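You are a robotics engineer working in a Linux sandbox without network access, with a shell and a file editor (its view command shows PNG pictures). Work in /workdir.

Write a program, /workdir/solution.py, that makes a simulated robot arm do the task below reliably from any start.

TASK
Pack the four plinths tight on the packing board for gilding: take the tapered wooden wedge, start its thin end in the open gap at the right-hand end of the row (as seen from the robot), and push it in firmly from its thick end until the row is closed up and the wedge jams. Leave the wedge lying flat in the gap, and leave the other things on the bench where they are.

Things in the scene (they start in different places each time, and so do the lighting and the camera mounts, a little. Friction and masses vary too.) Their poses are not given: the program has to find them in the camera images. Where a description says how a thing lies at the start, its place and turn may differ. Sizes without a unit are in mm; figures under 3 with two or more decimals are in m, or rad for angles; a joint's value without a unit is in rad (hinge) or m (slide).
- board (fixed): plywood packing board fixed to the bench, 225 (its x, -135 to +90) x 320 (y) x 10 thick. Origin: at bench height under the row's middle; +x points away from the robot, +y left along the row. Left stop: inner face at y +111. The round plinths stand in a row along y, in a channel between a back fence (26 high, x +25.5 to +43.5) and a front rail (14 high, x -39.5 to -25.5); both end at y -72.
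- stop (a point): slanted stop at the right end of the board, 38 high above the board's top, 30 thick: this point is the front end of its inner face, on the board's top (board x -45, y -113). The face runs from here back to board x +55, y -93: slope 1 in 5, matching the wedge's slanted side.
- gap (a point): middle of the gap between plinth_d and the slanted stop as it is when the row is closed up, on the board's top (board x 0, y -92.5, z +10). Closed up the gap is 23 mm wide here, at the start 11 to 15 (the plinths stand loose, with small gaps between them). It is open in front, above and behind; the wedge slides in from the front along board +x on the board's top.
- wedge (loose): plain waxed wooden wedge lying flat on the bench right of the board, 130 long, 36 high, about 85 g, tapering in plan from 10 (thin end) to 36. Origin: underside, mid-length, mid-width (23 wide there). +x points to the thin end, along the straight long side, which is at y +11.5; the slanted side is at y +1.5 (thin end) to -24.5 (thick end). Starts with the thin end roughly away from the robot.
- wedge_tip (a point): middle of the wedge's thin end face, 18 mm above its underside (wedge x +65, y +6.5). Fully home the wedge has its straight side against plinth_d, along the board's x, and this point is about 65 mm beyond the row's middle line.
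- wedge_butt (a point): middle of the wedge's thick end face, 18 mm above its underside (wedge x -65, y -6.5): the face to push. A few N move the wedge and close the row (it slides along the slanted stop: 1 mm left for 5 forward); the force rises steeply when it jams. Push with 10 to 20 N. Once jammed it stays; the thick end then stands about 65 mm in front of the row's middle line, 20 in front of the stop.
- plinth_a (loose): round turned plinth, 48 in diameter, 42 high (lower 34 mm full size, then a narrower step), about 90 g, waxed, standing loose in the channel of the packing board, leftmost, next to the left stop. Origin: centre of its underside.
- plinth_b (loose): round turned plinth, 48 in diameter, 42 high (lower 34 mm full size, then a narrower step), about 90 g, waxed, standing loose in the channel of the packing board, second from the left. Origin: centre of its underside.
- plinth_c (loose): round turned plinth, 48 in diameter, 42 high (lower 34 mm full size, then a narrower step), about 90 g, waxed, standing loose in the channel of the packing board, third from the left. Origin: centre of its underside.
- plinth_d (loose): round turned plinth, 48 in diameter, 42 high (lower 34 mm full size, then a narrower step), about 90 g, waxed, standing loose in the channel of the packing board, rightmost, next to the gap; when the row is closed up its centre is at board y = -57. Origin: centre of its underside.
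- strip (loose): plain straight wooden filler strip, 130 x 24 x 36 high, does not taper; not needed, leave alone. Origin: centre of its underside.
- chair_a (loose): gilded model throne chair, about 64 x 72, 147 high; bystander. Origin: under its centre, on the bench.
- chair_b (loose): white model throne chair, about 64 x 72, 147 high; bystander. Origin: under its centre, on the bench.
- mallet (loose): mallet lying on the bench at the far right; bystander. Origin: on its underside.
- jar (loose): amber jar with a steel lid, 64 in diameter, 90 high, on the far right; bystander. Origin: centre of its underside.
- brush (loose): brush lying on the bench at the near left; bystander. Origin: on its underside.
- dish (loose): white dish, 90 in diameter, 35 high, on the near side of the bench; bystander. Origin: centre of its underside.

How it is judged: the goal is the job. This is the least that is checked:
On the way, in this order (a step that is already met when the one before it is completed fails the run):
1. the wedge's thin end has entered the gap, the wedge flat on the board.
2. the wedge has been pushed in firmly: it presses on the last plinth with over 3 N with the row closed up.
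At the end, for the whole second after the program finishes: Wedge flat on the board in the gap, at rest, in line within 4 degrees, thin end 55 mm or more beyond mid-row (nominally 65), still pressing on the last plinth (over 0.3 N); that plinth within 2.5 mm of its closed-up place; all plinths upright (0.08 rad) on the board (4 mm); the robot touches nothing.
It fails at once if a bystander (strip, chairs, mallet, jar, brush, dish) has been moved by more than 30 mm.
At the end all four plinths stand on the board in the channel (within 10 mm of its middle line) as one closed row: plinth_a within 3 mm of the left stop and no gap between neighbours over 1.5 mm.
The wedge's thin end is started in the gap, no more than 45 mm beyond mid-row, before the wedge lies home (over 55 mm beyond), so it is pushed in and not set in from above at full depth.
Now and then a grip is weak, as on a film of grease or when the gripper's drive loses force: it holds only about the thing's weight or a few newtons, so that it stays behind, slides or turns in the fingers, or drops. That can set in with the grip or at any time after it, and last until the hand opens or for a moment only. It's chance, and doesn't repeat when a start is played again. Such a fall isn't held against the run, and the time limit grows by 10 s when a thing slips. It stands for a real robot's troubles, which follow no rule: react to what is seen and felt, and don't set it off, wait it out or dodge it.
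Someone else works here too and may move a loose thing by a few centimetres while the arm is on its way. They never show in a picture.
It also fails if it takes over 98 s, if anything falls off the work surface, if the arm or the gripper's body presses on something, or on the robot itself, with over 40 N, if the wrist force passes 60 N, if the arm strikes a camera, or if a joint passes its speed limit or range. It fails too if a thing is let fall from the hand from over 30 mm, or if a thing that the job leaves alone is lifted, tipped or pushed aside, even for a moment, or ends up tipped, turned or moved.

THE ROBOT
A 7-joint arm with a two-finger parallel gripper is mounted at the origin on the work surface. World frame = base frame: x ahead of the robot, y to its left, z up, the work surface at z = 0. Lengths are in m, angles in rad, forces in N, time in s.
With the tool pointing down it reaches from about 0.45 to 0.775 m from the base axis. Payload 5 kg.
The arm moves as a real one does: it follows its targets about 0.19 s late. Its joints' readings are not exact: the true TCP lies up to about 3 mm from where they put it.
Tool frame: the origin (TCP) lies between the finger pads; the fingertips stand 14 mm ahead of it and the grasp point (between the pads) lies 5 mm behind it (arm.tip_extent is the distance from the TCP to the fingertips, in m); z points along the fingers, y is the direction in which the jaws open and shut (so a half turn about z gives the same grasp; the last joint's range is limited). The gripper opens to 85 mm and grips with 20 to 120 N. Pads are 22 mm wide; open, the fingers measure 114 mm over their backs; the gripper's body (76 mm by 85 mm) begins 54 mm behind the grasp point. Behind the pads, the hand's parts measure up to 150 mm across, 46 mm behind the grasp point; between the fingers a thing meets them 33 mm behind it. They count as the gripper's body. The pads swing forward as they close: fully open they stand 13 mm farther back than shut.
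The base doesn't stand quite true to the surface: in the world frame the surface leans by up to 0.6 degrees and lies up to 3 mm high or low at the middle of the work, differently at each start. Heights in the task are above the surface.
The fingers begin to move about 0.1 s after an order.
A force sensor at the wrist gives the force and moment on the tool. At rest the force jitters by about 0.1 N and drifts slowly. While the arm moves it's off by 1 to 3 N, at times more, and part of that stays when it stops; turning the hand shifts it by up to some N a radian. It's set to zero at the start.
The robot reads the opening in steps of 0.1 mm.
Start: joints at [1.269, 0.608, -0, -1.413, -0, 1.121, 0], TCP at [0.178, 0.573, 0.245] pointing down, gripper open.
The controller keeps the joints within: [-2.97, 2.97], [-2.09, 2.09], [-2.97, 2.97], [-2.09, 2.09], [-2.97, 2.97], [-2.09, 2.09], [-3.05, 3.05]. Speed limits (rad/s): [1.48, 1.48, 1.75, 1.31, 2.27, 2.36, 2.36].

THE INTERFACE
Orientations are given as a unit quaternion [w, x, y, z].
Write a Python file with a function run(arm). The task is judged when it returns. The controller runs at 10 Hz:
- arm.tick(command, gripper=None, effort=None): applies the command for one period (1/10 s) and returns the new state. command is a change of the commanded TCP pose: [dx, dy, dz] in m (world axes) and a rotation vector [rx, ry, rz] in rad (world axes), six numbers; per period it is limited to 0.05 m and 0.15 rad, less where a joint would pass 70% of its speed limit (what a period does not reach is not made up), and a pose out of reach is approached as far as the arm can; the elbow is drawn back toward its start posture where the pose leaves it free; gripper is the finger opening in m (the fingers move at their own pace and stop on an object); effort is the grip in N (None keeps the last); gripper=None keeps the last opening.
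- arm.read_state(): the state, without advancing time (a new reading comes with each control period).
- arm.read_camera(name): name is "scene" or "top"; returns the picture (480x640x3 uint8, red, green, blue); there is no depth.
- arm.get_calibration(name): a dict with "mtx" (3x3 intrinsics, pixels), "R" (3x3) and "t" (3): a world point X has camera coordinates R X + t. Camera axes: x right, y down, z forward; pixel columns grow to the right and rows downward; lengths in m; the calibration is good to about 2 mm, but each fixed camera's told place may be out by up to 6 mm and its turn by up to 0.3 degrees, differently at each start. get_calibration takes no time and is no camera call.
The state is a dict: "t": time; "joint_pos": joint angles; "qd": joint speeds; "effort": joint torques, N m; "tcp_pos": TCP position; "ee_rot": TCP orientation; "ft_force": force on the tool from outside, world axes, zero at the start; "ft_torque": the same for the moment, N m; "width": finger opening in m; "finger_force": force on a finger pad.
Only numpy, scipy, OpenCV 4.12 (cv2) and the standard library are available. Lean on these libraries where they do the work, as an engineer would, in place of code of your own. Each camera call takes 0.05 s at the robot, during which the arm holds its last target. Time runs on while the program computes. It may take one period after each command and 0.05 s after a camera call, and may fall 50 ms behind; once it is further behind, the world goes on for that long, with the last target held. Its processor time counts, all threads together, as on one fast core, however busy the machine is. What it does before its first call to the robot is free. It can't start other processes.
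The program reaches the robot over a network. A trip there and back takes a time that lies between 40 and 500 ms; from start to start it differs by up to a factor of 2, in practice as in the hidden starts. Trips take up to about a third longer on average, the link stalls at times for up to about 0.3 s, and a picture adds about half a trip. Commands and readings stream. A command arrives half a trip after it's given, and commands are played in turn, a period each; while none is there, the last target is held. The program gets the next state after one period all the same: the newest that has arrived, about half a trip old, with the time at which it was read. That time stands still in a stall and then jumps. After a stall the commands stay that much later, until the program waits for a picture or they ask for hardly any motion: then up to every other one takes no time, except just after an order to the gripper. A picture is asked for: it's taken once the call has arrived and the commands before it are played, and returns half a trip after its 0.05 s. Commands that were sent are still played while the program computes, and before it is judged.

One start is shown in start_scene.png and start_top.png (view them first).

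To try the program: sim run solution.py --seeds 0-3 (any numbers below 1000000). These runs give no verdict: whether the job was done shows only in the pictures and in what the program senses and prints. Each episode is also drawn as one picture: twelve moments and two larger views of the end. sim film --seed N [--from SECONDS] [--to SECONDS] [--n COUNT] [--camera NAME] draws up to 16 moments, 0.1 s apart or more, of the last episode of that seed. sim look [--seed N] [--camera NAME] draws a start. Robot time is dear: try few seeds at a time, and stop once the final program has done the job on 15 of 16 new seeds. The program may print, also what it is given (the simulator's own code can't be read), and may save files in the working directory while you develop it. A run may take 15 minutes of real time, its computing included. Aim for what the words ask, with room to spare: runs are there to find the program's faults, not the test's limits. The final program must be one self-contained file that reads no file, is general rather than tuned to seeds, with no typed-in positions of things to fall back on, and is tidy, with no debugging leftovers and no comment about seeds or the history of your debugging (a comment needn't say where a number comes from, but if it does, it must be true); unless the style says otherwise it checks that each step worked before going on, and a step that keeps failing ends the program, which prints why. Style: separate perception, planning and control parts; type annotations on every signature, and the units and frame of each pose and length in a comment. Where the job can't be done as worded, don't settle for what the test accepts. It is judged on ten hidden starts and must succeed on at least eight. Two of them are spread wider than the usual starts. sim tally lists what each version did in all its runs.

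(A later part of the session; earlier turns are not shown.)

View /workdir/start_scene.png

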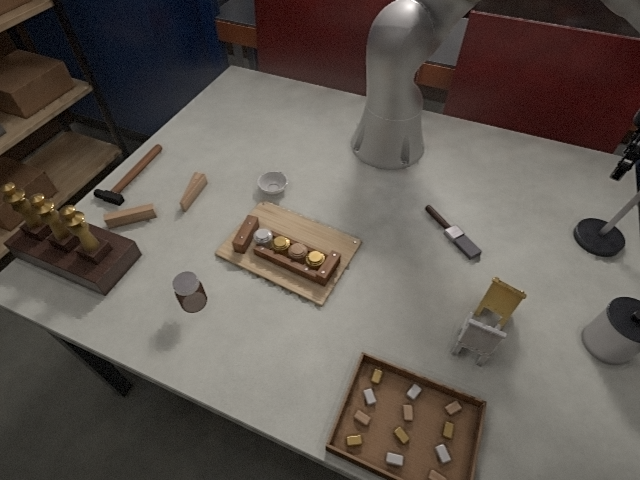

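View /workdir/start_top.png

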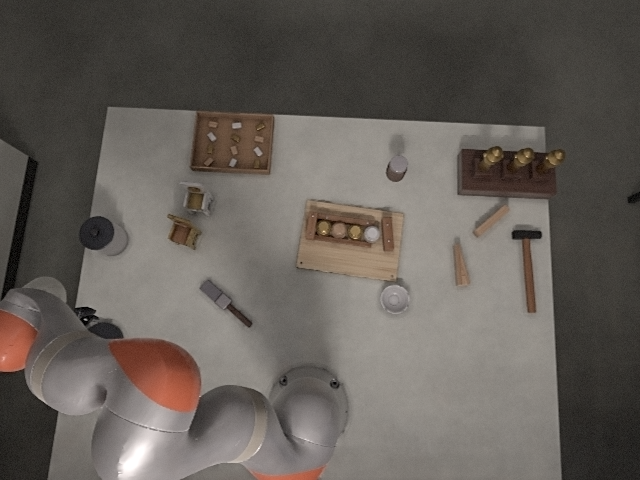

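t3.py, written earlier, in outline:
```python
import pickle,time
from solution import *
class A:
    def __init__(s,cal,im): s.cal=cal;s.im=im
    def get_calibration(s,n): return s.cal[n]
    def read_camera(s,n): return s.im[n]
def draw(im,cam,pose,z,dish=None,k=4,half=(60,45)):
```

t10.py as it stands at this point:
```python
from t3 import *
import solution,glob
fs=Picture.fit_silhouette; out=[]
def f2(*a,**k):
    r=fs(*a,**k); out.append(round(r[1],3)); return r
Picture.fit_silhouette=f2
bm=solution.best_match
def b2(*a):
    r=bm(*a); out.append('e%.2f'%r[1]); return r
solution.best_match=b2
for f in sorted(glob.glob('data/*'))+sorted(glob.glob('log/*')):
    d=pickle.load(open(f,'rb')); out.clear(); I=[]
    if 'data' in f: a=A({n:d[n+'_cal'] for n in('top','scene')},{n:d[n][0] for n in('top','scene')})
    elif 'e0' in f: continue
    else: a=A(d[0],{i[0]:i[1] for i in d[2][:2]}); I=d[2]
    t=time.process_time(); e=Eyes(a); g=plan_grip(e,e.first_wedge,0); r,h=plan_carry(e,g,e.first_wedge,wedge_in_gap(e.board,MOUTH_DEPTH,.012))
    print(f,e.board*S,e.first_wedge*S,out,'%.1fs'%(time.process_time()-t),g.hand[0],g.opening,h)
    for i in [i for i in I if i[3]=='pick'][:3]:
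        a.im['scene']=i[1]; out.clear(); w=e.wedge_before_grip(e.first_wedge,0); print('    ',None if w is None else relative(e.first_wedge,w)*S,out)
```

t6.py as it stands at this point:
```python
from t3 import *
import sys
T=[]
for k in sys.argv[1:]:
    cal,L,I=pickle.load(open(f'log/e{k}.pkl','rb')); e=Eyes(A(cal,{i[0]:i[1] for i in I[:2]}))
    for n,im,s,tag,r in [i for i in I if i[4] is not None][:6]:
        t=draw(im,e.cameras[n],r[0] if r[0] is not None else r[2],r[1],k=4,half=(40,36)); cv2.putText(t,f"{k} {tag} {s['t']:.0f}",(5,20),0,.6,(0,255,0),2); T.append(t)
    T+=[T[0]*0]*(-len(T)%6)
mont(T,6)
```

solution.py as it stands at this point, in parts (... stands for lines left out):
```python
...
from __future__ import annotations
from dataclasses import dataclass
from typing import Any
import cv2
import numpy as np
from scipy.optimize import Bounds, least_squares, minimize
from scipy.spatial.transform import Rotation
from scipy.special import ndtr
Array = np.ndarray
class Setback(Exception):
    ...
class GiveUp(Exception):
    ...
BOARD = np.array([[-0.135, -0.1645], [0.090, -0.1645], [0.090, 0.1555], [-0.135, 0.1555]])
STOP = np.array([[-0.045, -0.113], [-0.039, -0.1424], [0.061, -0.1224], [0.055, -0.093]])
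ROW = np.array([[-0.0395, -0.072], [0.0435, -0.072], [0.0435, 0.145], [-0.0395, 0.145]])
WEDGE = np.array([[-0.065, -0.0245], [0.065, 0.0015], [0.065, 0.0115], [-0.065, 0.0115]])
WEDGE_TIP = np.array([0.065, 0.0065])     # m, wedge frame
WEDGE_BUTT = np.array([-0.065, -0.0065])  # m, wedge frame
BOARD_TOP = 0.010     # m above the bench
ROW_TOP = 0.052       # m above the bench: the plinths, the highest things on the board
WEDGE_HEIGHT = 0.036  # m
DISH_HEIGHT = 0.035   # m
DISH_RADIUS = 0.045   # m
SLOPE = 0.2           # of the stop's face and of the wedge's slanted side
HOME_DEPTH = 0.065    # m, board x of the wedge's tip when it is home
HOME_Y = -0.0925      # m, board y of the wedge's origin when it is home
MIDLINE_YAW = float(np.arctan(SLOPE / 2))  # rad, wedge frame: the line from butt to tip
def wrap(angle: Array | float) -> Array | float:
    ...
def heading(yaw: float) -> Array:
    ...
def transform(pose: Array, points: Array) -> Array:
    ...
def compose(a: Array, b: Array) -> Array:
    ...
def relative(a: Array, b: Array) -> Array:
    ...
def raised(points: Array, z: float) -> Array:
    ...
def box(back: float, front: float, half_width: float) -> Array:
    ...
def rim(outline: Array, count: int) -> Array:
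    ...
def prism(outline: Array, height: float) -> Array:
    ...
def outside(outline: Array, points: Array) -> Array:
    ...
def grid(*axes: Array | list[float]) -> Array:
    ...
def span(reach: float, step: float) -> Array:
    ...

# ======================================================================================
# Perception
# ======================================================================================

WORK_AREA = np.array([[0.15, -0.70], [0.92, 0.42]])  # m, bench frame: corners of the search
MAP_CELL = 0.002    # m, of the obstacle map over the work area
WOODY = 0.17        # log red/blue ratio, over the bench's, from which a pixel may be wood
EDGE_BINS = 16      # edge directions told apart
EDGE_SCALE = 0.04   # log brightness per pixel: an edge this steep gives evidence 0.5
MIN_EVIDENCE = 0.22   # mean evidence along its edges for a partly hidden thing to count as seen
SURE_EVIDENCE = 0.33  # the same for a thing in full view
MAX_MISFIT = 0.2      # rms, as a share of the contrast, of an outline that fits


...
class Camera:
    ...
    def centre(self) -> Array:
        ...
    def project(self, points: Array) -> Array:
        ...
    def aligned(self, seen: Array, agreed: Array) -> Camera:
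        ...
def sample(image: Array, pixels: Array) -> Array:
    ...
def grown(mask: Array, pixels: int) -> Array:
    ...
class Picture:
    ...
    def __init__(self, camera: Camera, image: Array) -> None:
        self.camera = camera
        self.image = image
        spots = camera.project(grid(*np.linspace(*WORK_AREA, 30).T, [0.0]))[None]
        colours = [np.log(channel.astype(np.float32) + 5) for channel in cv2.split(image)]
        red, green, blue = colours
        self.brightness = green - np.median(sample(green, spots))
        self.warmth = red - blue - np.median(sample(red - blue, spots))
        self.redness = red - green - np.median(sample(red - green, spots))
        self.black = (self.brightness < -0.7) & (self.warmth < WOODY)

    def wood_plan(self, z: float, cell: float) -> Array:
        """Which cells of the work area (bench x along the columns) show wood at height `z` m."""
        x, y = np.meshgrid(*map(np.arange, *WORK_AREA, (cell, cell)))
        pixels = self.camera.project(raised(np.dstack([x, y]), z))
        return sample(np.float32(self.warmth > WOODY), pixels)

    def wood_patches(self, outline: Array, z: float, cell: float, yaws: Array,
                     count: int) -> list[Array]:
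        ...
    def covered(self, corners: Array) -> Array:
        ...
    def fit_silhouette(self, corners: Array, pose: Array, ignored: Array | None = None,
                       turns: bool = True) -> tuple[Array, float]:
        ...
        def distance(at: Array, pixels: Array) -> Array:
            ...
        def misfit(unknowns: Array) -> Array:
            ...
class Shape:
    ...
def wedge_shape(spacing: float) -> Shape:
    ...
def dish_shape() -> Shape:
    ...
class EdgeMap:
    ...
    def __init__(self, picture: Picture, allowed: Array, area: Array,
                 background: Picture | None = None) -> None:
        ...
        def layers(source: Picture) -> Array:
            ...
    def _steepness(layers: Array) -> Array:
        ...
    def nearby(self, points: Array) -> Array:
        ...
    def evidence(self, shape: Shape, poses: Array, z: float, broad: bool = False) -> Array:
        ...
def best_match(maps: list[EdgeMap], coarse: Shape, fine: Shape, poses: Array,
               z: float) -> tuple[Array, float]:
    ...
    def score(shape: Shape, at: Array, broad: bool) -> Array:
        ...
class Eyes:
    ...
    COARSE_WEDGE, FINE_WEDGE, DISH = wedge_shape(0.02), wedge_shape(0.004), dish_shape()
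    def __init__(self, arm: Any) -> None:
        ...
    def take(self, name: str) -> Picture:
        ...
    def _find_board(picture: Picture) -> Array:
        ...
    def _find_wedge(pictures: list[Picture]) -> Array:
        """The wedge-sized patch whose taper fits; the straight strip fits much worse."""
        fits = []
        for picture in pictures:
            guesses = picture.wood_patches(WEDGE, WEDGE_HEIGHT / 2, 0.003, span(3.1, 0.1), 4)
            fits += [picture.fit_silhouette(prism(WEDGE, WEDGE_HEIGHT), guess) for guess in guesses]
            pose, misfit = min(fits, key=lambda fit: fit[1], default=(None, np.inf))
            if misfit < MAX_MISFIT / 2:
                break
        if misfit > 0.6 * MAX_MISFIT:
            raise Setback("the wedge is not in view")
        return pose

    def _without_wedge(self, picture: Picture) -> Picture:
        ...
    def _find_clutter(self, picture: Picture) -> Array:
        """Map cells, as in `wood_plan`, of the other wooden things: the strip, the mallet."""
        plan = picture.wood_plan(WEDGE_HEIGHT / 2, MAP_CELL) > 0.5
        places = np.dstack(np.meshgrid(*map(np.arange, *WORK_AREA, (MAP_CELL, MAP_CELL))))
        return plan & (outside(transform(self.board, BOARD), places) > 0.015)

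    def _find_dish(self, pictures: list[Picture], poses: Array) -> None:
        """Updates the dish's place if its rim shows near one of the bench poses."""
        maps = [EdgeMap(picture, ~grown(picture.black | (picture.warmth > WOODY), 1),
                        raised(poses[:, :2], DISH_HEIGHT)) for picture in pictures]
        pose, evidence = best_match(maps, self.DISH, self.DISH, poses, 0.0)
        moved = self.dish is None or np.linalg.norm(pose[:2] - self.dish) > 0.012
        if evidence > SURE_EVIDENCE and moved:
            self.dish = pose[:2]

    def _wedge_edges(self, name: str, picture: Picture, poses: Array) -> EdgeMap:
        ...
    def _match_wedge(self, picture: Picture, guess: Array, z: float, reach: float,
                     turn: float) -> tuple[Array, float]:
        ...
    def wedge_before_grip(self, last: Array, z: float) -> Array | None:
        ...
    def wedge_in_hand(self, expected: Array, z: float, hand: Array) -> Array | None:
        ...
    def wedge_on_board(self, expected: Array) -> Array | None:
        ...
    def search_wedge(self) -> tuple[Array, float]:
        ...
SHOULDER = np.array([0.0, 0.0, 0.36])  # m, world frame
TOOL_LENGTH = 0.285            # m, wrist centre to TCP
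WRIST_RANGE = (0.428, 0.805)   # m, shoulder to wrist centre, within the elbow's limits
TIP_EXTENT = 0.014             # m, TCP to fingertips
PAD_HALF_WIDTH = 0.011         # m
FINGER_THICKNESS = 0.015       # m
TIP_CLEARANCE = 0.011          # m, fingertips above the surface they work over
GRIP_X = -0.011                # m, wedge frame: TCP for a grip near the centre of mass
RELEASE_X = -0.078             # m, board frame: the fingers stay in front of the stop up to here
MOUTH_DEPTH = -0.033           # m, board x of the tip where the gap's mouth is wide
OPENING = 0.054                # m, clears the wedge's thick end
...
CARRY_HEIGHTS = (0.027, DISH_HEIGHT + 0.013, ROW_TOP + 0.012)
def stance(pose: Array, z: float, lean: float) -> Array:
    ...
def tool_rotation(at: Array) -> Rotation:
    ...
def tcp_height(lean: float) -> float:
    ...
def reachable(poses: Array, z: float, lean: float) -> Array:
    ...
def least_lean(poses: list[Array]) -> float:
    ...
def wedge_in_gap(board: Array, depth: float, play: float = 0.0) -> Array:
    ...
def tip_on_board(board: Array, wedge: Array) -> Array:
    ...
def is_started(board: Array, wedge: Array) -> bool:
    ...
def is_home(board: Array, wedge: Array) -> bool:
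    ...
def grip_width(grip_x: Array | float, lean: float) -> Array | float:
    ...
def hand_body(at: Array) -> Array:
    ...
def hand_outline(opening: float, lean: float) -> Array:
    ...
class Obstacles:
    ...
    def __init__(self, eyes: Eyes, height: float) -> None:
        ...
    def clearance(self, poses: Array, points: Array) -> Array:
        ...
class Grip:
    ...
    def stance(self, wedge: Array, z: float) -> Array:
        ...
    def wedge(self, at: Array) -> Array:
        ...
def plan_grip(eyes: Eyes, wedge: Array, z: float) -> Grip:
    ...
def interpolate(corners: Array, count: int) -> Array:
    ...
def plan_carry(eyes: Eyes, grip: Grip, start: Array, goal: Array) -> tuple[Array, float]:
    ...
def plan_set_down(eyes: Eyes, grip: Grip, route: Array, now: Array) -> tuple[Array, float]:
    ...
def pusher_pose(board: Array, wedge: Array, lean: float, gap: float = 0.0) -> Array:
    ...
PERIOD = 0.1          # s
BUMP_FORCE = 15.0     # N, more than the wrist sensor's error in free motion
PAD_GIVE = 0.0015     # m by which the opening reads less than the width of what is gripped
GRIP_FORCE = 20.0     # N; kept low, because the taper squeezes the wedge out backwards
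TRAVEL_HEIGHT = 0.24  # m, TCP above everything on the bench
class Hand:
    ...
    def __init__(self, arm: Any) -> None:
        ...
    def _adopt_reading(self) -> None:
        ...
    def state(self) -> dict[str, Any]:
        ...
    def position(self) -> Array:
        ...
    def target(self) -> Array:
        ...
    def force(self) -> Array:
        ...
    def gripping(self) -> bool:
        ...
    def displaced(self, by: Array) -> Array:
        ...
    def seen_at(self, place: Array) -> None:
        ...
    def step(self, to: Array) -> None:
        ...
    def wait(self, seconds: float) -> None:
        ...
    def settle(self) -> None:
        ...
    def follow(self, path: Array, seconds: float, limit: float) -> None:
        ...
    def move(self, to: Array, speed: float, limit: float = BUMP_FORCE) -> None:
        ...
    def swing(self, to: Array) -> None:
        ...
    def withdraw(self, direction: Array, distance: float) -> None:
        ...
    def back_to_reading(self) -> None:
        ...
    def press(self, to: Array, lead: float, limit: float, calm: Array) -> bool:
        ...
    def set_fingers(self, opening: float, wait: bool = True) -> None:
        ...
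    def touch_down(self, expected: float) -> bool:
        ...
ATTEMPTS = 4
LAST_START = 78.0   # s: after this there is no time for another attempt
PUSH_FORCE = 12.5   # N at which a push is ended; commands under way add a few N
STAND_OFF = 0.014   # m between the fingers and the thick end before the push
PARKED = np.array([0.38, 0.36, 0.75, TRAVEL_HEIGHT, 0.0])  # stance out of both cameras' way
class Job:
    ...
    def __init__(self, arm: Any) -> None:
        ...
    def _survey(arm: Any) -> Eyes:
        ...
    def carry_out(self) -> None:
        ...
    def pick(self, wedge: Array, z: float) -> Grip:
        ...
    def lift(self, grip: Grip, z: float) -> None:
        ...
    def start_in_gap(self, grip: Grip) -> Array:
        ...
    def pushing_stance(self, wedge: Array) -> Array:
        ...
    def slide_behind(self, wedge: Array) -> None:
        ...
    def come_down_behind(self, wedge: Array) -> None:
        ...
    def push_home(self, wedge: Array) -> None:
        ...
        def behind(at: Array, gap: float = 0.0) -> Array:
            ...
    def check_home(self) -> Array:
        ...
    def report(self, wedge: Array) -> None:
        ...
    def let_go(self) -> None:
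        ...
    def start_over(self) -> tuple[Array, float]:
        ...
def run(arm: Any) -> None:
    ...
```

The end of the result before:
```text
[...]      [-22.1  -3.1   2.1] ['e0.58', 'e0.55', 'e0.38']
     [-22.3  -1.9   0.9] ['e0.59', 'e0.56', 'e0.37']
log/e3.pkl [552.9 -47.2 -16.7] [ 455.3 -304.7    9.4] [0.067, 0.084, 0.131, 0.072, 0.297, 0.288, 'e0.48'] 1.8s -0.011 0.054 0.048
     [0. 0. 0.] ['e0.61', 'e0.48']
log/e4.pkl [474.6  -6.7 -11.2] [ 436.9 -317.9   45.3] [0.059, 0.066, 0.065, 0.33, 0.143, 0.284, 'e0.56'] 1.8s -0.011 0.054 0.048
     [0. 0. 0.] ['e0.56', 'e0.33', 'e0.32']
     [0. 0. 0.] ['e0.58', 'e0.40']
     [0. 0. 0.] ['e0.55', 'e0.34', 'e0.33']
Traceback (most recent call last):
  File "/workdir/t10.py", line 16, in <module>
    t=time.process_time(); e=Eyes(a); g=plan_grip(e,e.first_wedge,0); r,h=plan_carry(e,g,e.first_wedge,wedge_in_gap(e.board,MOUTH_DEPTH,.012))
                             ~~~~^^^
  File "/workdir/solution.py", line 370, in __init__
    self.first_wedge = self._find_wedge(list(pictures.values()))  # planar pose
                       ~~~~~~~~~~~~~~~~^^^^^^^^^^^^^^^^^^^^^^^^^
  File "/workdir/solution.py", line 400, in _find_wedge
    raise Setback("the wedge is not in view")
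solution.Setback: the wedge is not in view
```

```bash
cd /workdir; python3 - <<'E'
from t3 import *
for k in (5,6,1):
  cal,L,I=pickle.load(open(f'log/e{k}.pkl','rb'))
  for n,im,*_ in I[:2]:
    c=cal[n]; p=Picture(Camera(c['mtx'],c['R'],c['t']),im)
    for g in p.wood_patches(WEDGE,.018,.003,span(3.1,.1),9):
        r=[p.fit_silhouette(prism(WEDGE,.036),q) for q in (g,compose(g,np.array([0,0,np.pi])))]; print(k,n,g*S,[(x[0]*S,round(x[1],3)) for x in r])
E
```

```text
5 top [ 705.  -352.   -51.6] [(array([ 704.2, -354.3,  -51.9]), 0.132), (array([ 699. , -346.9,  129. ]), 0.135)]
5 top [ 531.  -544.    17.2] [(array([ 525.9, -545.6,   15.3]), 0.266), (array([ 498. , -557.6, -164.4]), 0.343)]
5 top [ 435.  -583.  -166.2] [(array([ 443.7, -579.7, -165. ]), 0.299), (array([ 450.1, -576.6,   14.8]), 0.345)]
5 top [738.  230.   91.7] [(array([769. , 258.7,  82.5]), 0.406), (array([ 770.4,  257.8, -102.9]), 0.336)]
5 top [789.  176.  -11.5] [(array([830. , 208.4, -10.6]), 0.362), (array([829.5, 210.9, 177.3]), 0.419)]
5 top [165. 398.  63.] [(array([ 92.4, 370.8,  57.9]), 0.286), (array([  90.5,  365.1, -112.9]), 0.267)]
5 top [ 513.  389. -149.] [(array([ 568.4,  454. , -151.7]), 0.338), (array([551.7, 410.1, -24.6]), 1.419)]
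5 top [ 579.   -16.  -177.6] [(array([ 545.6,    4.9, -179. ]), 0.246), (array([541.5,   8.4,  -5.3]), 0.275)]
5 top [435.   35.   91.7] [(array([464.6,  59.4,  92.5]), 0.261), (array([466.6,  61.9, -97.2]), 0.267)]
5 scene [ 426.  -580.  -160.4] [(array([ 461.8, -565. , -166.7]), 0.403), (array([ 515.6, -544.2,   14.2]), 0.404)]
5 scene [ 528.  -538.    17.2] [(array([ 506.3, -547.7,   13.7]), 0.35), (array([ 477.4, -558.7, -167.2]), 0.468)]
5 scene [ 429.  -337.   143.2] [(array([ 418.5, -346. ,  154.3]), 0.216), (array([ 422.5, -348.4,  -24.3]), 0.072)]
5 scene [ 708.  -343.   -45.8] [(array([ 699.1, -351.1,  -51.1]), 0.141), (array([ 696.4, -348.4,  128.5]), 0.144)]
5 scene [ 759.  -460.   166.2] [(array([ 774.5, -534.1,  166.4]), 0.419), (array([ 744.8, -532.8,   16.4]), 0.552)]
5 scene [738.  230.   91.7] [(array([759.4, 247.5,  90. ]), 0.324), (array([ 768.6,  258. , -108.1]), 0.355)]
5 scene [ 594.   -10.  -177.6] [(array([563.8,  10.9, 179.8]), 0.262), (array([559.6,  10.2,  -8.2]), 0.338)]
5 scene [789.  179.  -11.5] [(array([816.1, 198.9, -11.9]), 0.38), (array([831. , 216. , 177.2]), 0.394)]
5 scene [498. 278.   0.] [(array([536.5, 255.3,  -1.6]), 0.283), (array([521.9, 251.3, 164.6]), 0.343)]
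6 top [ 498.  -304.    -5.7] [(array([ 499.1, -303.3,   -6.8]), 0.067), (array([ 489.5, -303.9,  173.2]), 0.241)]
6 top [ 657.  -379.   137.5] [(array([ 657. , -378.2,  137.7]), 0.173), (array([ 667. , -384.7,  -42.1]), 0.174)]
6 top [ 366.  -643.  -160.4] [(array([ 380.3, -636.7, -161.1]), 0.302), (array([ 387.2, -633.2,   19.3]), 0.326)]
6 top [ 465.  -595.  -160.4] [(array([ 457.9, -598.7, -160. ]), 0.289), (array([ 448.8, -603.1,   19.4]), 0.308)]
6 top [ 429.  -613.    22.9] [(array([ 427.1, -613.7,   19.2]), 0.349), (array([ 416. , -619.4, -161. ]), 0.344)]
6 top [150.  398.  -97.4] [(array([126. , 450.5, -93.3]), 0.31), (array([127.2, 439.3,  75. ]), 0.288)]
6 top [ 759. -454.    0.] [(array([ 751.4, -491.6,    1.2]), 0.339), (array([ 796.2, -497.1,  168.3]), 0.359)]
6 top [672. -43.  63.] [(array([650.1, -12.2,  65.7]), 0.415), (array([ 650.8,  -12. , -104.6]), 0.46)]
6 top [ 705.  -508.  -103.1] [(array([ 742. , -552.3, -102.1]), 0.287), (array([ 744.2, -560.9,   89.8]), 0.363)]
6 scene [ 465.  -598.    22.9] [(array([ 433.6, -614.4,   17.8]), 0.374), (array([ 400.2, -629.8, -162.5]), 0.423)]
6 scene [ 351.  -655.  -160.4] [(array([ 392.5, -633.2, -162.9]), 0.408), (array([ 430. , -616.1,   17.4]), 0.386)]
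6 scene [405.  359.  -22.9] [(array([410.7, 343.9, -86.6]), 0.259), (array([400.1, 394.1, 118.9]), 0.494)]
6 scene [ 492.  -301.   160.4] [(array([ 480.3, -309. ,  172.7]), 0.215), (array([ 489.2, -310.6,   -6.6]), 0.046)]
6 scene [ 660.  -376.   -34.4] [(array([ 651.5, -386.2,  -42. ]), 0.171), (array([ 650. , -384.8,  138.5]), 0.178)]
6 scene [249.  233.   34.4] [(array([245.1, 228.1,  34.2]), inf), (array([ 230.4,  213.3, -143.5]), inf)]
6 scene [ 819.  -508.   -91.7] [(array([ 784.4, -546.6,  -90.7]), 0.273), (array([ 781.4, -540.8,   78.3]), 0.272)]
6 scene [612.  -91.  166.2] [(array([592.8, -62. , 169.1]), 0.229), (array([591.7, -64. , -14.5]), 0.354)]
6 scene [594.  215.  -11.5] [(array([625.8, 179.6, -16.9]), 0.316), (array([615.8, 178.1, 149.5]), 0.328)]
1 top [ 438.  -313.    45.8] [(array([ 435.8, -316.9,   45.3]), 0.065), (array([ 433.1, -320.9, -132.1]), 0.222)]
1 top [ 540.  -544.    22.9] [(array([ 505.3, -564.8,   24.7]), 0.33), (array([ 481.6, -579.6, -154.7]), 0.341)]
1 top [ 690.  -328.    -5.7] [(array([ 693.5, -327.5,   -3.4]), 0.142), (array([ 683.6, -328.9,  179. ]), 0.142)]
1 top [ 435.  -607.  -154.7] [(array([ 448.7, -599.7, -156. ]), 0.279), (array([ 455.1, -595.6,   24.6]), 0.306)]
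1 top [741.  239.   91.7] [(array([771.3, 268.8,  78.4]), 0.417), (array([ 770.3,  266.3, -105.8]), 0.325)]
1 top [ 456.   380.  -126.1] [(array([ 422.2,  368.7, -132.5]), 0.36), (array([446.1, 451.2,  76.5]), 0.325)]
1 top [792.  185.  -11.5] [(array([830. , 213.3, -13. ]), 0.331), (array([831.7, 230.1, 177. ]), 0.364)]
1 top [174.  395.   51.6] [(array([111.3, 374.5,  50.3]), 0.327), (array([ 121.2,  378.9, -128.3]), 0.302)]
1 top [333.  -76.   80.2] [(array([363.7, -58.7,  79.7]), 0.255), (array([ 371.9,  -53.6, -110.8]), 0.296)]
1 scene [ 432.  -328.    45.8] [(array([ 436.5, -319.7,   46.6]), 0.097), (array([ 421.9, -344.2, -130. ]), 0.268)]
1 scene [ 528.  -556.    22.9] [(array([ 502.8, -572. ,   23.5]), 0.339), (array([ 474. , -588. , -156.4]), 0.354)]
1 scene [ 435.  -613.  -154.7] [(array([ 472.2, -589. , -156.3]), 0.345), (array([ 502.7, -572. ,   23.7]), 0.304)]
1 scene [ 690.  -319.   171.9] [(array([ 682.5, -331.5,  179.8]), 0.125), (array([ 689.4, -331.4,   -0.4]), 0.151)]
1 scene [ 762.  -454.   166.2] [(array([ 752.1, -475.9, -178.5]), 0.417), (array([ 756.2, -482.5,    9.1]), 0.331)]
1 scene [240.  230.   57.3] [(array([237.5, 219.5,  57.1]), inf), (array([ 227.7,  205.1, -121.9]), inf)]
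1 scene [741.  233.   91.7] [(array([765.6, 254.5,  89.7]), 0.33), (array([ 759.1,  268.3, -104.3]), 0.367)]
1 scene [447.  149.  -11.5] [(array([484.3, 110.1, -14.1]), 0.304), (array([478.3, 107.2, 153.4]), 0.337)]
1 scene [792.  182.  -11.5] [(array([814.2, 204.5, -12.3]), 0.38), (array([822.7, 210.4, 178.5]), 0.384)]
```

```bash
cd /workdir; python3 - <<'E'
from t3 import *
cal,L,I=pickle.load(open(f'log/e5.pkl','rb')); T=[]
for n,im,*_ in I[:2]:
    c=cal[n]; p=Picture(Camera(c['mtx'],c['R'],c['t']),im); T+=[im[...,::-1],np.dstack([np.uint8((p.warmth*400+50).clip(0,255))]*3)]
    u=p.camera.project(np.array([[.422,-.348,.03],[.7,-.352,.03],[.48,.134,.01]])).astype(int); print(p.warmth[u[:,1],u[:,0]],im[u[:,1],u[:,0]])
mont(T,2)
E
```

View /workdir/z.png

```text
[0.2 0.3 0.3] [[143 126 112]
 [128 107  89]
 [133 112  91]]
[0.2 0.3 0.3] [[173 150 124]
 [156 131 105]
 [165 142 113]]
```

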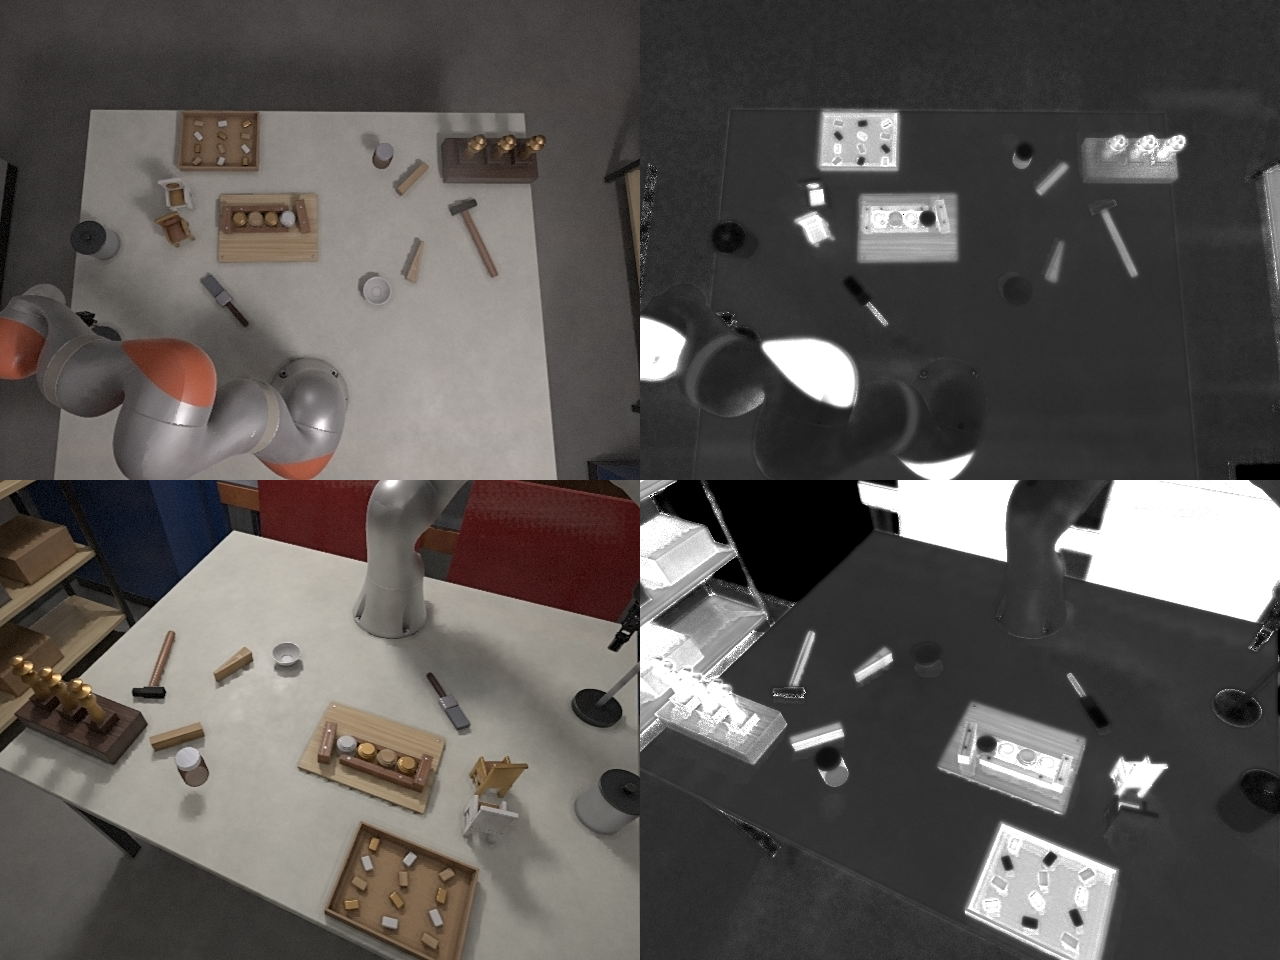

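```bash
cd /workdir; python3 - <<'E'
exec(open('ed.py').read())
rep("WOODY = 0.17        # log red/blue ratio, over the bench's, from which a pixel may be wood\n","WOODY = 0.09        # log red/blue ratio, over the bench's, from which a pixel may be wood\nVIVID = 0.17        # the same, from which it is surely not grey\n")
rep("(self.brightness < -0.7) & (self.warmth < WOODY)","(self.brightness < -0.7) & (self.warmth < VIVID)")
rep("picture.black | (picture.warmth > WOODY), 1)","picture.black | (picture.warmth > VIVID), 1)")
rep('''"""Which cells of the work area (bench x along the columns) show wood at height `z` m."""''','''"""How surely (0 to 1) each cell of the work area shows wood, at height `z` m.

        Cells are `cell` m wide; bench x runs along a row.
        """''')
rep("return sample(np.float32(self.warmth > WOODY), pixels)","return np.clip(sample(self.warmth, pixels) / VIVID, 0, 1)")
rep("MAP_CELL) > 0.5","MAP_CELL) > 0.9")
rep("span(3.1, 0.1), 4)","span(3.1, 0.1), 5)")
rep("""            fits += [picture.fit_silhouette(prism(WEDGE, WEDGE_HEIGHT), guess) for guess in guesses]
""","""            fits += [picture.fit_silhouette(prism(WEDGE, WEDGE_HEIGHT), guess + [0, 0, flip])
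                     for guess in guesses for flip in (0, np.pi)]
""")
save()
E
python3 t10.py | grep -v '^   ' | cut -c1-220; mkdir -p looks; for s in $(seq 100 129); do for c in top scene; do cp $(sim look --seed $s --camera $c | cut -d' ' -f2) looks/${s}_$c.png; done; done
cat > t11.py <<'E'
from t3 import *
import solution
cal=pickle.load(open('log/e3.pkl','rb'))[0]; T=[]
fs=Picture.fit_silhouette; out=[]
def f2(*a,**k):
    r=fs(*a,**k); out.append(round(r[1],3)); return r
Picture.fit_silhouette=f2
bm=solution.best_match; ev=[]
def b2(*a):
    r=bm(*a); ev.append('e%.2f'%r[1]); return r
solution.best_match=b2
for s in range(100,130):
    im={n:cv2.imread(f'looks/{s}_{n}.png')[...,::-1].copy() for n in cal}; out.clear(); ev.clear()
    try:
        e=Eyes(A(cal,im)); g=plan_grip(e,e.first_wedge,0); r,h=plan_carry(e,g,e.first_wedge,wedge_in_gap(e.board,MOUTH_DEPTH,.012))
    except Exception as x: print(s,x,out); continue
    print(s,e.board*S,e.first_wedge*S,out[:2],sorted(out[2:])[:2],ev,g.hand[0].round(3),g.opening,h)
    c=e.cameras['top']; t=im['top'][110:370,230:560,::-1].copy()
    def pl(P,z,col): cv2.polylines(t,[np.int32(c.project(raised(P,z))-[230,110]+.5)],True,col)
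    for p in r: pl(transform(g.wedge(p),WEDGE),.03,(0,255,0))
    if e.dish is not None: pl(e.dish+e.DISH.points[:,:2],.035,(0,0,255))
    T.append(t)
mont(T,6)
E
python3 t11.py
```

View /workdir/z.png

```text
data/s0.pkl [551.   -7.9  15.5] [ 611.5 -291.4   53.6] [0.057, 0.066, 0.32, 0.276, 0.128, 0.13, 0.275, 0.317, 0.287, 0.351, 0.216, 0.059, 'e0.49'] 2.1s -0.011 0.054 0.027
data/s1.pkl [552.9 -47.2 -16.7] [ 455.5 -304.7    9.6] [0.067, 0.085, 0.283, 0.24, 0.337, 0.294, 0.328, 0.302, 0.219, 0.072, 0.139, 0.13, 'e0.48'] 2.2s -0.011 0.054 0.048
data/s2.pkl [682.8 -61.6   3. ] [ 481.1 -389.2  -20. ] [0.056, 0.053, 0.176, 0.241, 0.273, 0.315, 0.312, 0.332, 0.231, 0.082, 0.312, 0.355, 'e0.45'] 2.1s -0.011 0.054 0.027
data/s3.pkl [553.4  10.7  -4.1] [ 458.  -329.6   -4.4] [0.052, 0.084, 0.055, 0.24, 0.281, 0.323, 0.266, 0.314, 0.132, 0.131, 0.131, 0.133, 'e0.54'] 2.1s -0.011 0.054 0.048
data/s4.pkl [525.5  82.5  -9.3] [ 441.6 -287.1   -8.1] [0.06, 0.042, 0.213, 0.188, 0.297, 0.325, 0.306, 0.318, 0.062, 0.238, 0.137, 0.132, 'e0.45'] 2.1s -0.011 0.054 0.048
data/s5.pkl [662.5 -21.8   9.6] [ 416.1 -278.7   25.1] [0.069, 0.082, 0.246, 0.28, 0.33, 0.282, 0.323, 0.286, 0.224, 0.083, 0.138, 0.141, 'e0.59'] 2.0s -0.011 0.046 0.027
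data/s6.pkl [580.3 107.9 -12.2] [ 442.8 -268.5   57.3] [0.073, 0.076, 0.308, 0.284, 0.26, 0.314, 0.225, 0.06, 0.129, 0.137, 0.359, 0.393, 'e0.43'] 2.0s -0.011 0.054 0.027
data/s7.pkl [474.6  -6.7 -11.2] [ 436.8 -318.1   45.3] [0.059, 0.065, 0.19, 0.215, 0.309, 0.281, 0.221, 0.063, 0.35, 0.309, 0.145, 0.141, 'e0.55'] 2.0s -0.011 0.054 0.048
data/s8.pkl [581.1  23.5  12.6] [ 564.2 -386.5   24.7] [0.051, 0.061, 0.32, 0.288, 0.307, 0.333, 0.212, 0.242, 0.218, 0.069, 0.304, 0.297, 'e0.49'] 2.0s -0.011 0.054 0.027
log/e1.pkl [474.6  -6.7 -11.2] [ 436.9 -317.9   45.3] [0.059, 0.066, 0.219, 0.2, 0.309, 0.279, 0.222, 0.065, 0.343, 0.321, 0.143, 0.142, 'e0.56'] 2.1s -0.011 0.054 0.048
log/e2.pkl [662.5 -21.8   9.6] [ 416.  -278.8   25.1] [0.069, 0.082, 0.256, 0.28, 0.33, 0.289, 0.317, 0.282, 0.225, 0.084, 0.136, 0.143, 'e0.59'] 2.0s -0.011 0.046 0.027
log/e3.pkl [552.9 -47.2 -16.7] [ 455.3 -304.7    9.4] [0.067, 0.084, 0.277, 0.249, 0.333, 0.289, 0.318, 0.3, 0.218, 0.072, 0.14, 0.131, 'e0.48'] 2.1s -0.011 0.054 0.048
log/e4.pkl [474.6  -6.7 -11.2] [ 436.9 -317.9   45.3] [0.059, 0.066, 0.219, 0.2, 0.309, 0.279, 0.222, 0.065, 0.343, 0.321, 0.143, 0.142, 'e0.56'] 2.0s -0.011 0.054 0.048
log/e5.pkl [558.3 134.1   0.6] [ 423.  -350.8  -23.8] [0.056, 0.085, 0.262, 0.334, 0.298, 0.32, 0.072, 0.238, 0.39, 0.292, 0.131, 0.135, 'e0.52'] 2.0s -0.011 0.054 0.027
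100 the board is not in view [0.212]
101 [ 687.4 -104.8   -0.3] [ 395.2 -283.1  -23.3] [0.061, 0.094] [0.086, 0.138] ['e0.38'] -0.011 0.054 0.027
102 [573.8  47.8  -5.1] [ 543.2 -286.    -5.9] [0.052, 0.062] [0.085, 0.13] ['e0.44'] -0.011 0.054 0.027
103 the wedge is not in view [0.058, 0.084, 0.289, 0.29, 0.332, 0.287, 0.266, 0.317, 0.138, 0.148, 0.148, 0.138, 0.342, 0.343, 0.353, 0.409, 2.828, 0.411, inf, inf, 0.292, 1.198]
104 the board is not in view [0.217]
105 [591.8 -31.5  11.6] [ 522.1 -299.9   24. ] [0.054, 0.05] [0.061, 0.209] ['e0.37'] -0.011 0.054 0.027
106 [542.8 121.9  11.1] [ 522.2 -383.1    9.5] [0.063, 0.084] [0.08, 0.229] ['e0.54'] -0.011 0.054 0.027
107 [541.1  24.2   8.3] [ 567.6 -311.8   -0.3] [0.058, 0.08] [0.053, 0.118] ['e0.50'] -0.011 0.054 0.027
108 the board is not in view [0.229]
109 [679.1  16.7  -4.6] [ 523.2 -460.2   37.4] [0.058, 0.142] [0.051, 0.13] ['e0.48'] -0.011 0.054 0.027
110 [621.   42.3  -0.1] [ 505.5 -279.8   20.5] [0.104, 0.155] [0.08, 0.135] ['e0.48'] -0.011 0.054 0.027
111 [648.3 -52.6   6.4] [ 475.2 -305.8   22.9] [0.058, 0.082] [0.085, 0.216] ['e0.48'] -0.011 0.054 0.027
112 [519.2 113.8  -6.4] [ 386.6 -357.4  -28.6] [0.075, 0.056] [0.068, 0.127] ['e0.55'] -0.011 0.054 0.027
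113 [610.6   1.5   1.4] [ 504.4 -331.2   27. ] [0.073, 0.096] [0.062, 0.217] ['e0.43'] -0.011 0.054 0.027
114 [516.9 107.   -9.6] [ 370.2 -320.2   11. ] [0.062, 0.07] [0.065, 0.137] ['e0.42'] -0.011 0.054 0.048
115 [608.4 194.7  17.1] [ 503.2 -358.3   -0.7] [0.076, 0.118] [0.058, 0.131] ['e0.34'] -0.011 0.054 0.027
116 [533.4 -23.2  16.3] [ 425.1 -371.8   31.8] [0.064, 0.12] [0.06, 0.209] ['e0.44'] -0.011 0.054 0.048
117 [597.4 -36.9  -4.5] [ 459.8 -354.    35. ] [0.056, 0.076] [0.073, 0.123] ['e0.45'] -0.011 0.054 0.027
118 the board is not in view [0.329]
119 the board is not in view [0.225]
120 [544.5  17.2   8. ] [ 520.4 -349.5   10. ] [0.056, 0.102] [0.066, 0.142] ['e0.49'] -0.011 0.054 0.027
121 [508.6  96.2   2. ] [ 505.4 -301.    -2.3] [0.061, 0.063] [0.067, 0.136] ['e0.41'] -0.011 0.054 0.027
122 [646.5 -64.9 -10.4] [ 589.3 -301.4   26.2] [0.061, 0.062] [0.069, 0.138] ['e0.47'] -0.023 0.054 0.027
123 [563.7  61.3  -8.2] [ 477.3 -319.4   30.2] [0.06, 0.062] [0.054, 0.216] ['e0.51'] -0.011 0.054 0.027
124 [519.3  78.9   6.4] [ 413.3 -328.8    0.8] [0.053, 0.109] [0.073, 0.207] ['e0.47'] -0.011 0.054 0.048
125 [548.1  63.2  16.8] [ 441.7 -351.1   19.6] [0.054, 0.098] [0.066, 0.132] ['e0.48'] -0.011 0.054 0.027
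126 [499.4 121.4  15.6] [ 459.  -314.8   46.3] [0.057, 0.111] [0.07, 0.142] ['e0.46'] -0.011 0.054 0.027
127 [ 669.1 -100.7   15.8] [ 449.7 -416.4   -6.1] [0.061, 0.067] [0.057, 0.151] ['e0.41'] -0.011 0.054 0.027
128 [481.7  57.7  14.3] [ 473.7 -329.8  -18.8] [0.062, 0.098] [0.079, 0.249] ['e0.52'] -0.011 0.054 0.048
129 [489.2 106.6  12.5] [ 514.7 -269.3   -7.9] [0.055, 0.082] [0.085, 0.133] ['e0.47'] -0.011 0.054 0.027
Traceback (most recent call last):
  File "/workdir/t10.py", line 16, in <module>
    t=time.process_time(); e=Eyes(a); g=plan_grip(e,e.first_wedge,0); r,h=plan_carry(e,g,e.first_wedge,wedge_in_gap(e.board,MOUTH_DEPTH,.012))
                             ~~~~^^^
  File "/workdir/solution.py", line 370, in __init__
    boards = {name: self._find_board(picture) for name, picture in pictures.items()}
                    ~~~~~~~~~~~~~~~~^^^^^^^^^
  File "/workdir/solution.py", line 391, in _find_board
    raise Setback("the board is not in view")
solution.Setback: the board is not in view
```

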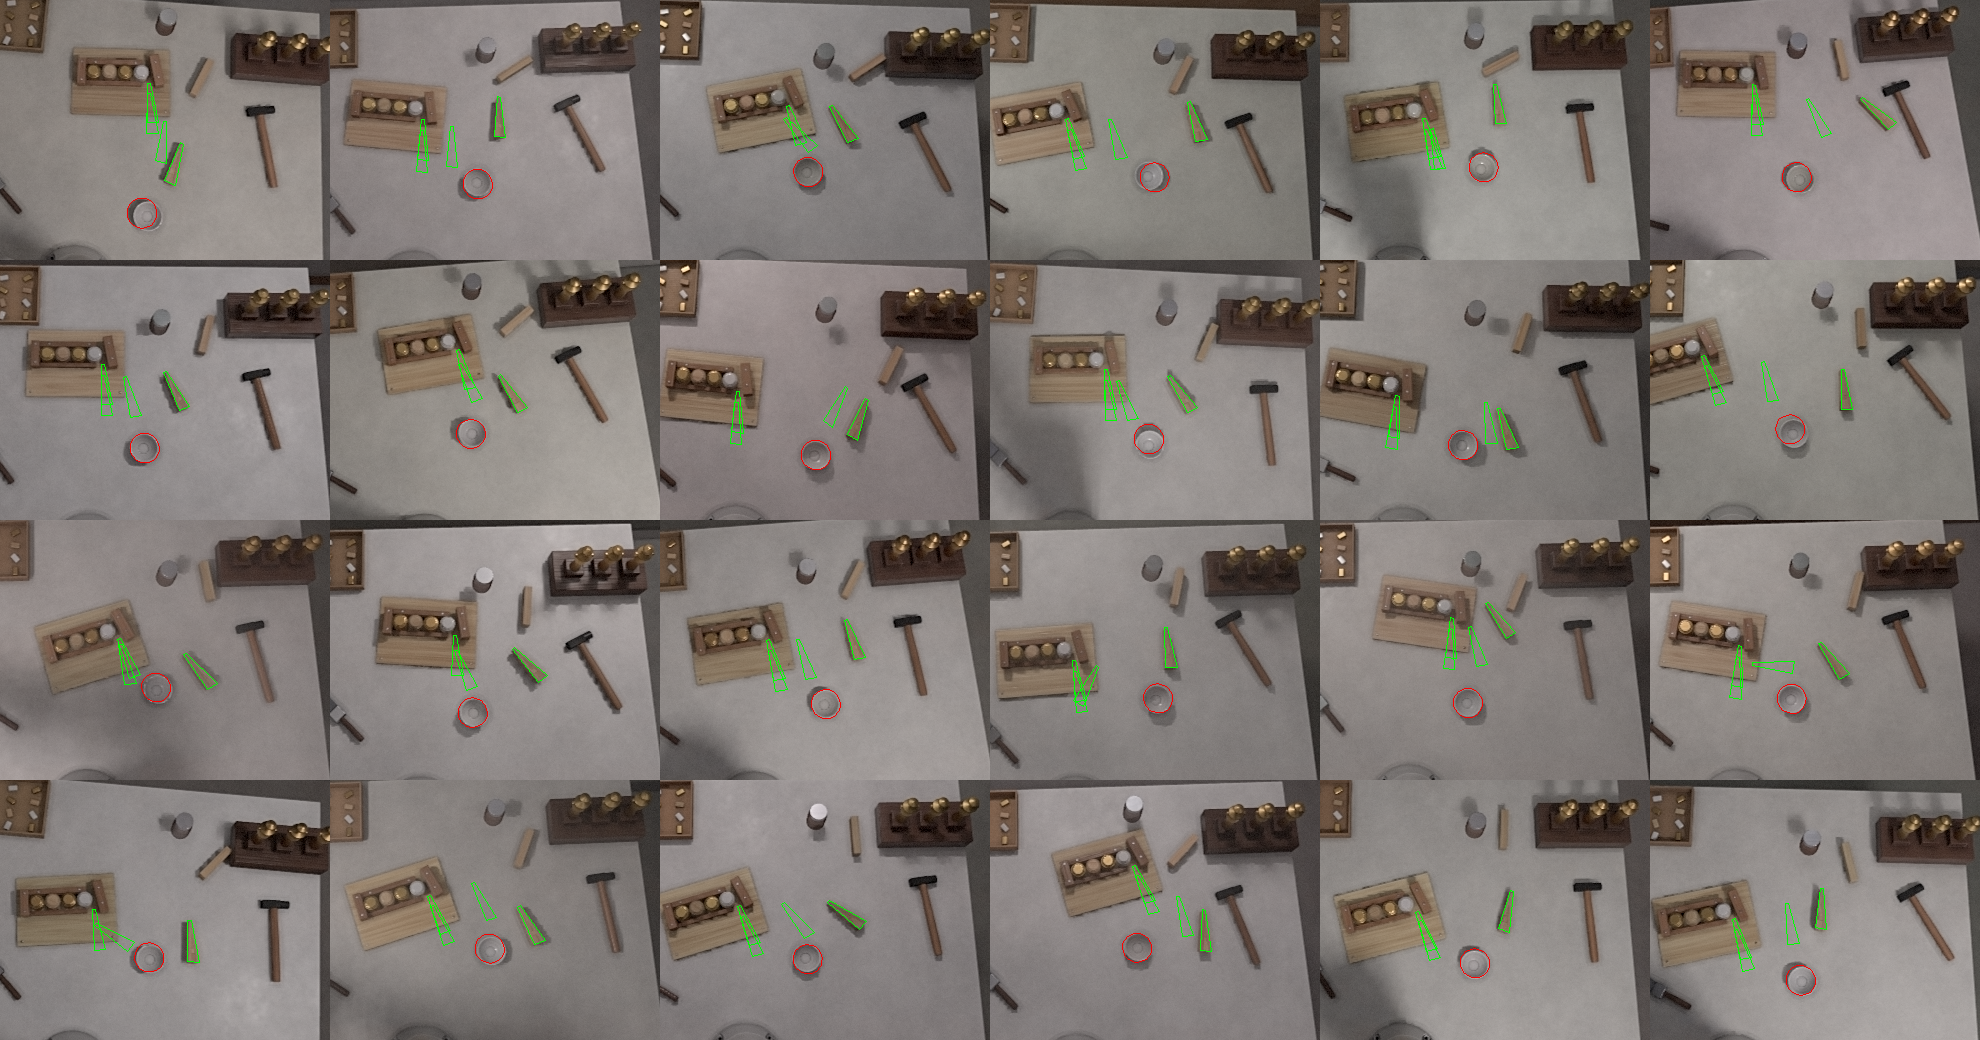

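```bash
cd /workdir; python3 - <<'E'
from t3 import *
cal=pickle.load(open('log/e3.pkl','rb'))[0]; T=[]
for s in (100,103,104,108,118,119):
    im=cv2.imread(f'looks/{s}_top.png'); c=cal['top']; p=Picture(Camera(c['mtx'],c['R'],c['t']),im[...,::-1].copy())
    for g in p.wood_patches(BOARD,.01,.005,span(1.2,.05),3):
        r=p.fit_silhouette(prism(BOARD,.01),g); print(s,g*S,r[0]*S,r[1])
        cv2.polylines(im,[np.int32(p.camera.project(raised(transform(r[0],BOARD),.01)))],True,(0,255,0))
    T.append(im[80:380,130:600])
mont(T,3)
E
```

View /workdir/z.png

```text
100 [630.   65.  -14.3] [629.4  64.3 -15.1] 0.21151146450311356
100 [ 815. -600.    0.] [ 811.7 -613.9   -5.9] inf
100 [ 815. -700.    0.] [ 814.  -608.4   -5.1] inf
103 [540.  100.   17.2] [539.1 101.3  16.4] 0.057793223554638944
103 [ 815. -615.    0.] [ 827.7 -653.4   -4.8] inf
103 [ 815. -700.    0.] [ 828.9 -668.5   -5.1] inf
104 [640.   70.  -14.3] [640.8  68.3 -14.6] 0.2169438981689926
104 [ 785. -610.    0.] [ 788.7 -686.2   -2.8] inf
104 [ 785. -700.    0.] [ 795.8 -696.5   -5.4] inf
108 [620.   35.   -8.6] [620.9  35.1  -9.1] 0.22930586132562122
108 [ 735. -640.    0.] [ 733.8 -646.5   -9.2] inf
108 [870.  250.    2.9] [866.9 253.9  -6.9] 0.6752710206934333
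118 [655.   65.  -11.5] [656.1  66.  -12.1] 0.3292846981357736
118 [ 785. -645.    0.] [ 786.  -687.6    0.5] inf
118 [ 785. -570.    0.] [ 787.5 -673.4    0.3] 0.8845055217821851
119 [645.   45.  -14.3] [647.6  46.5 -13.4] 0.2252342603405212
119 [ 800. -645.    0.] [ 807.3 -713.    -3.4] inf
```

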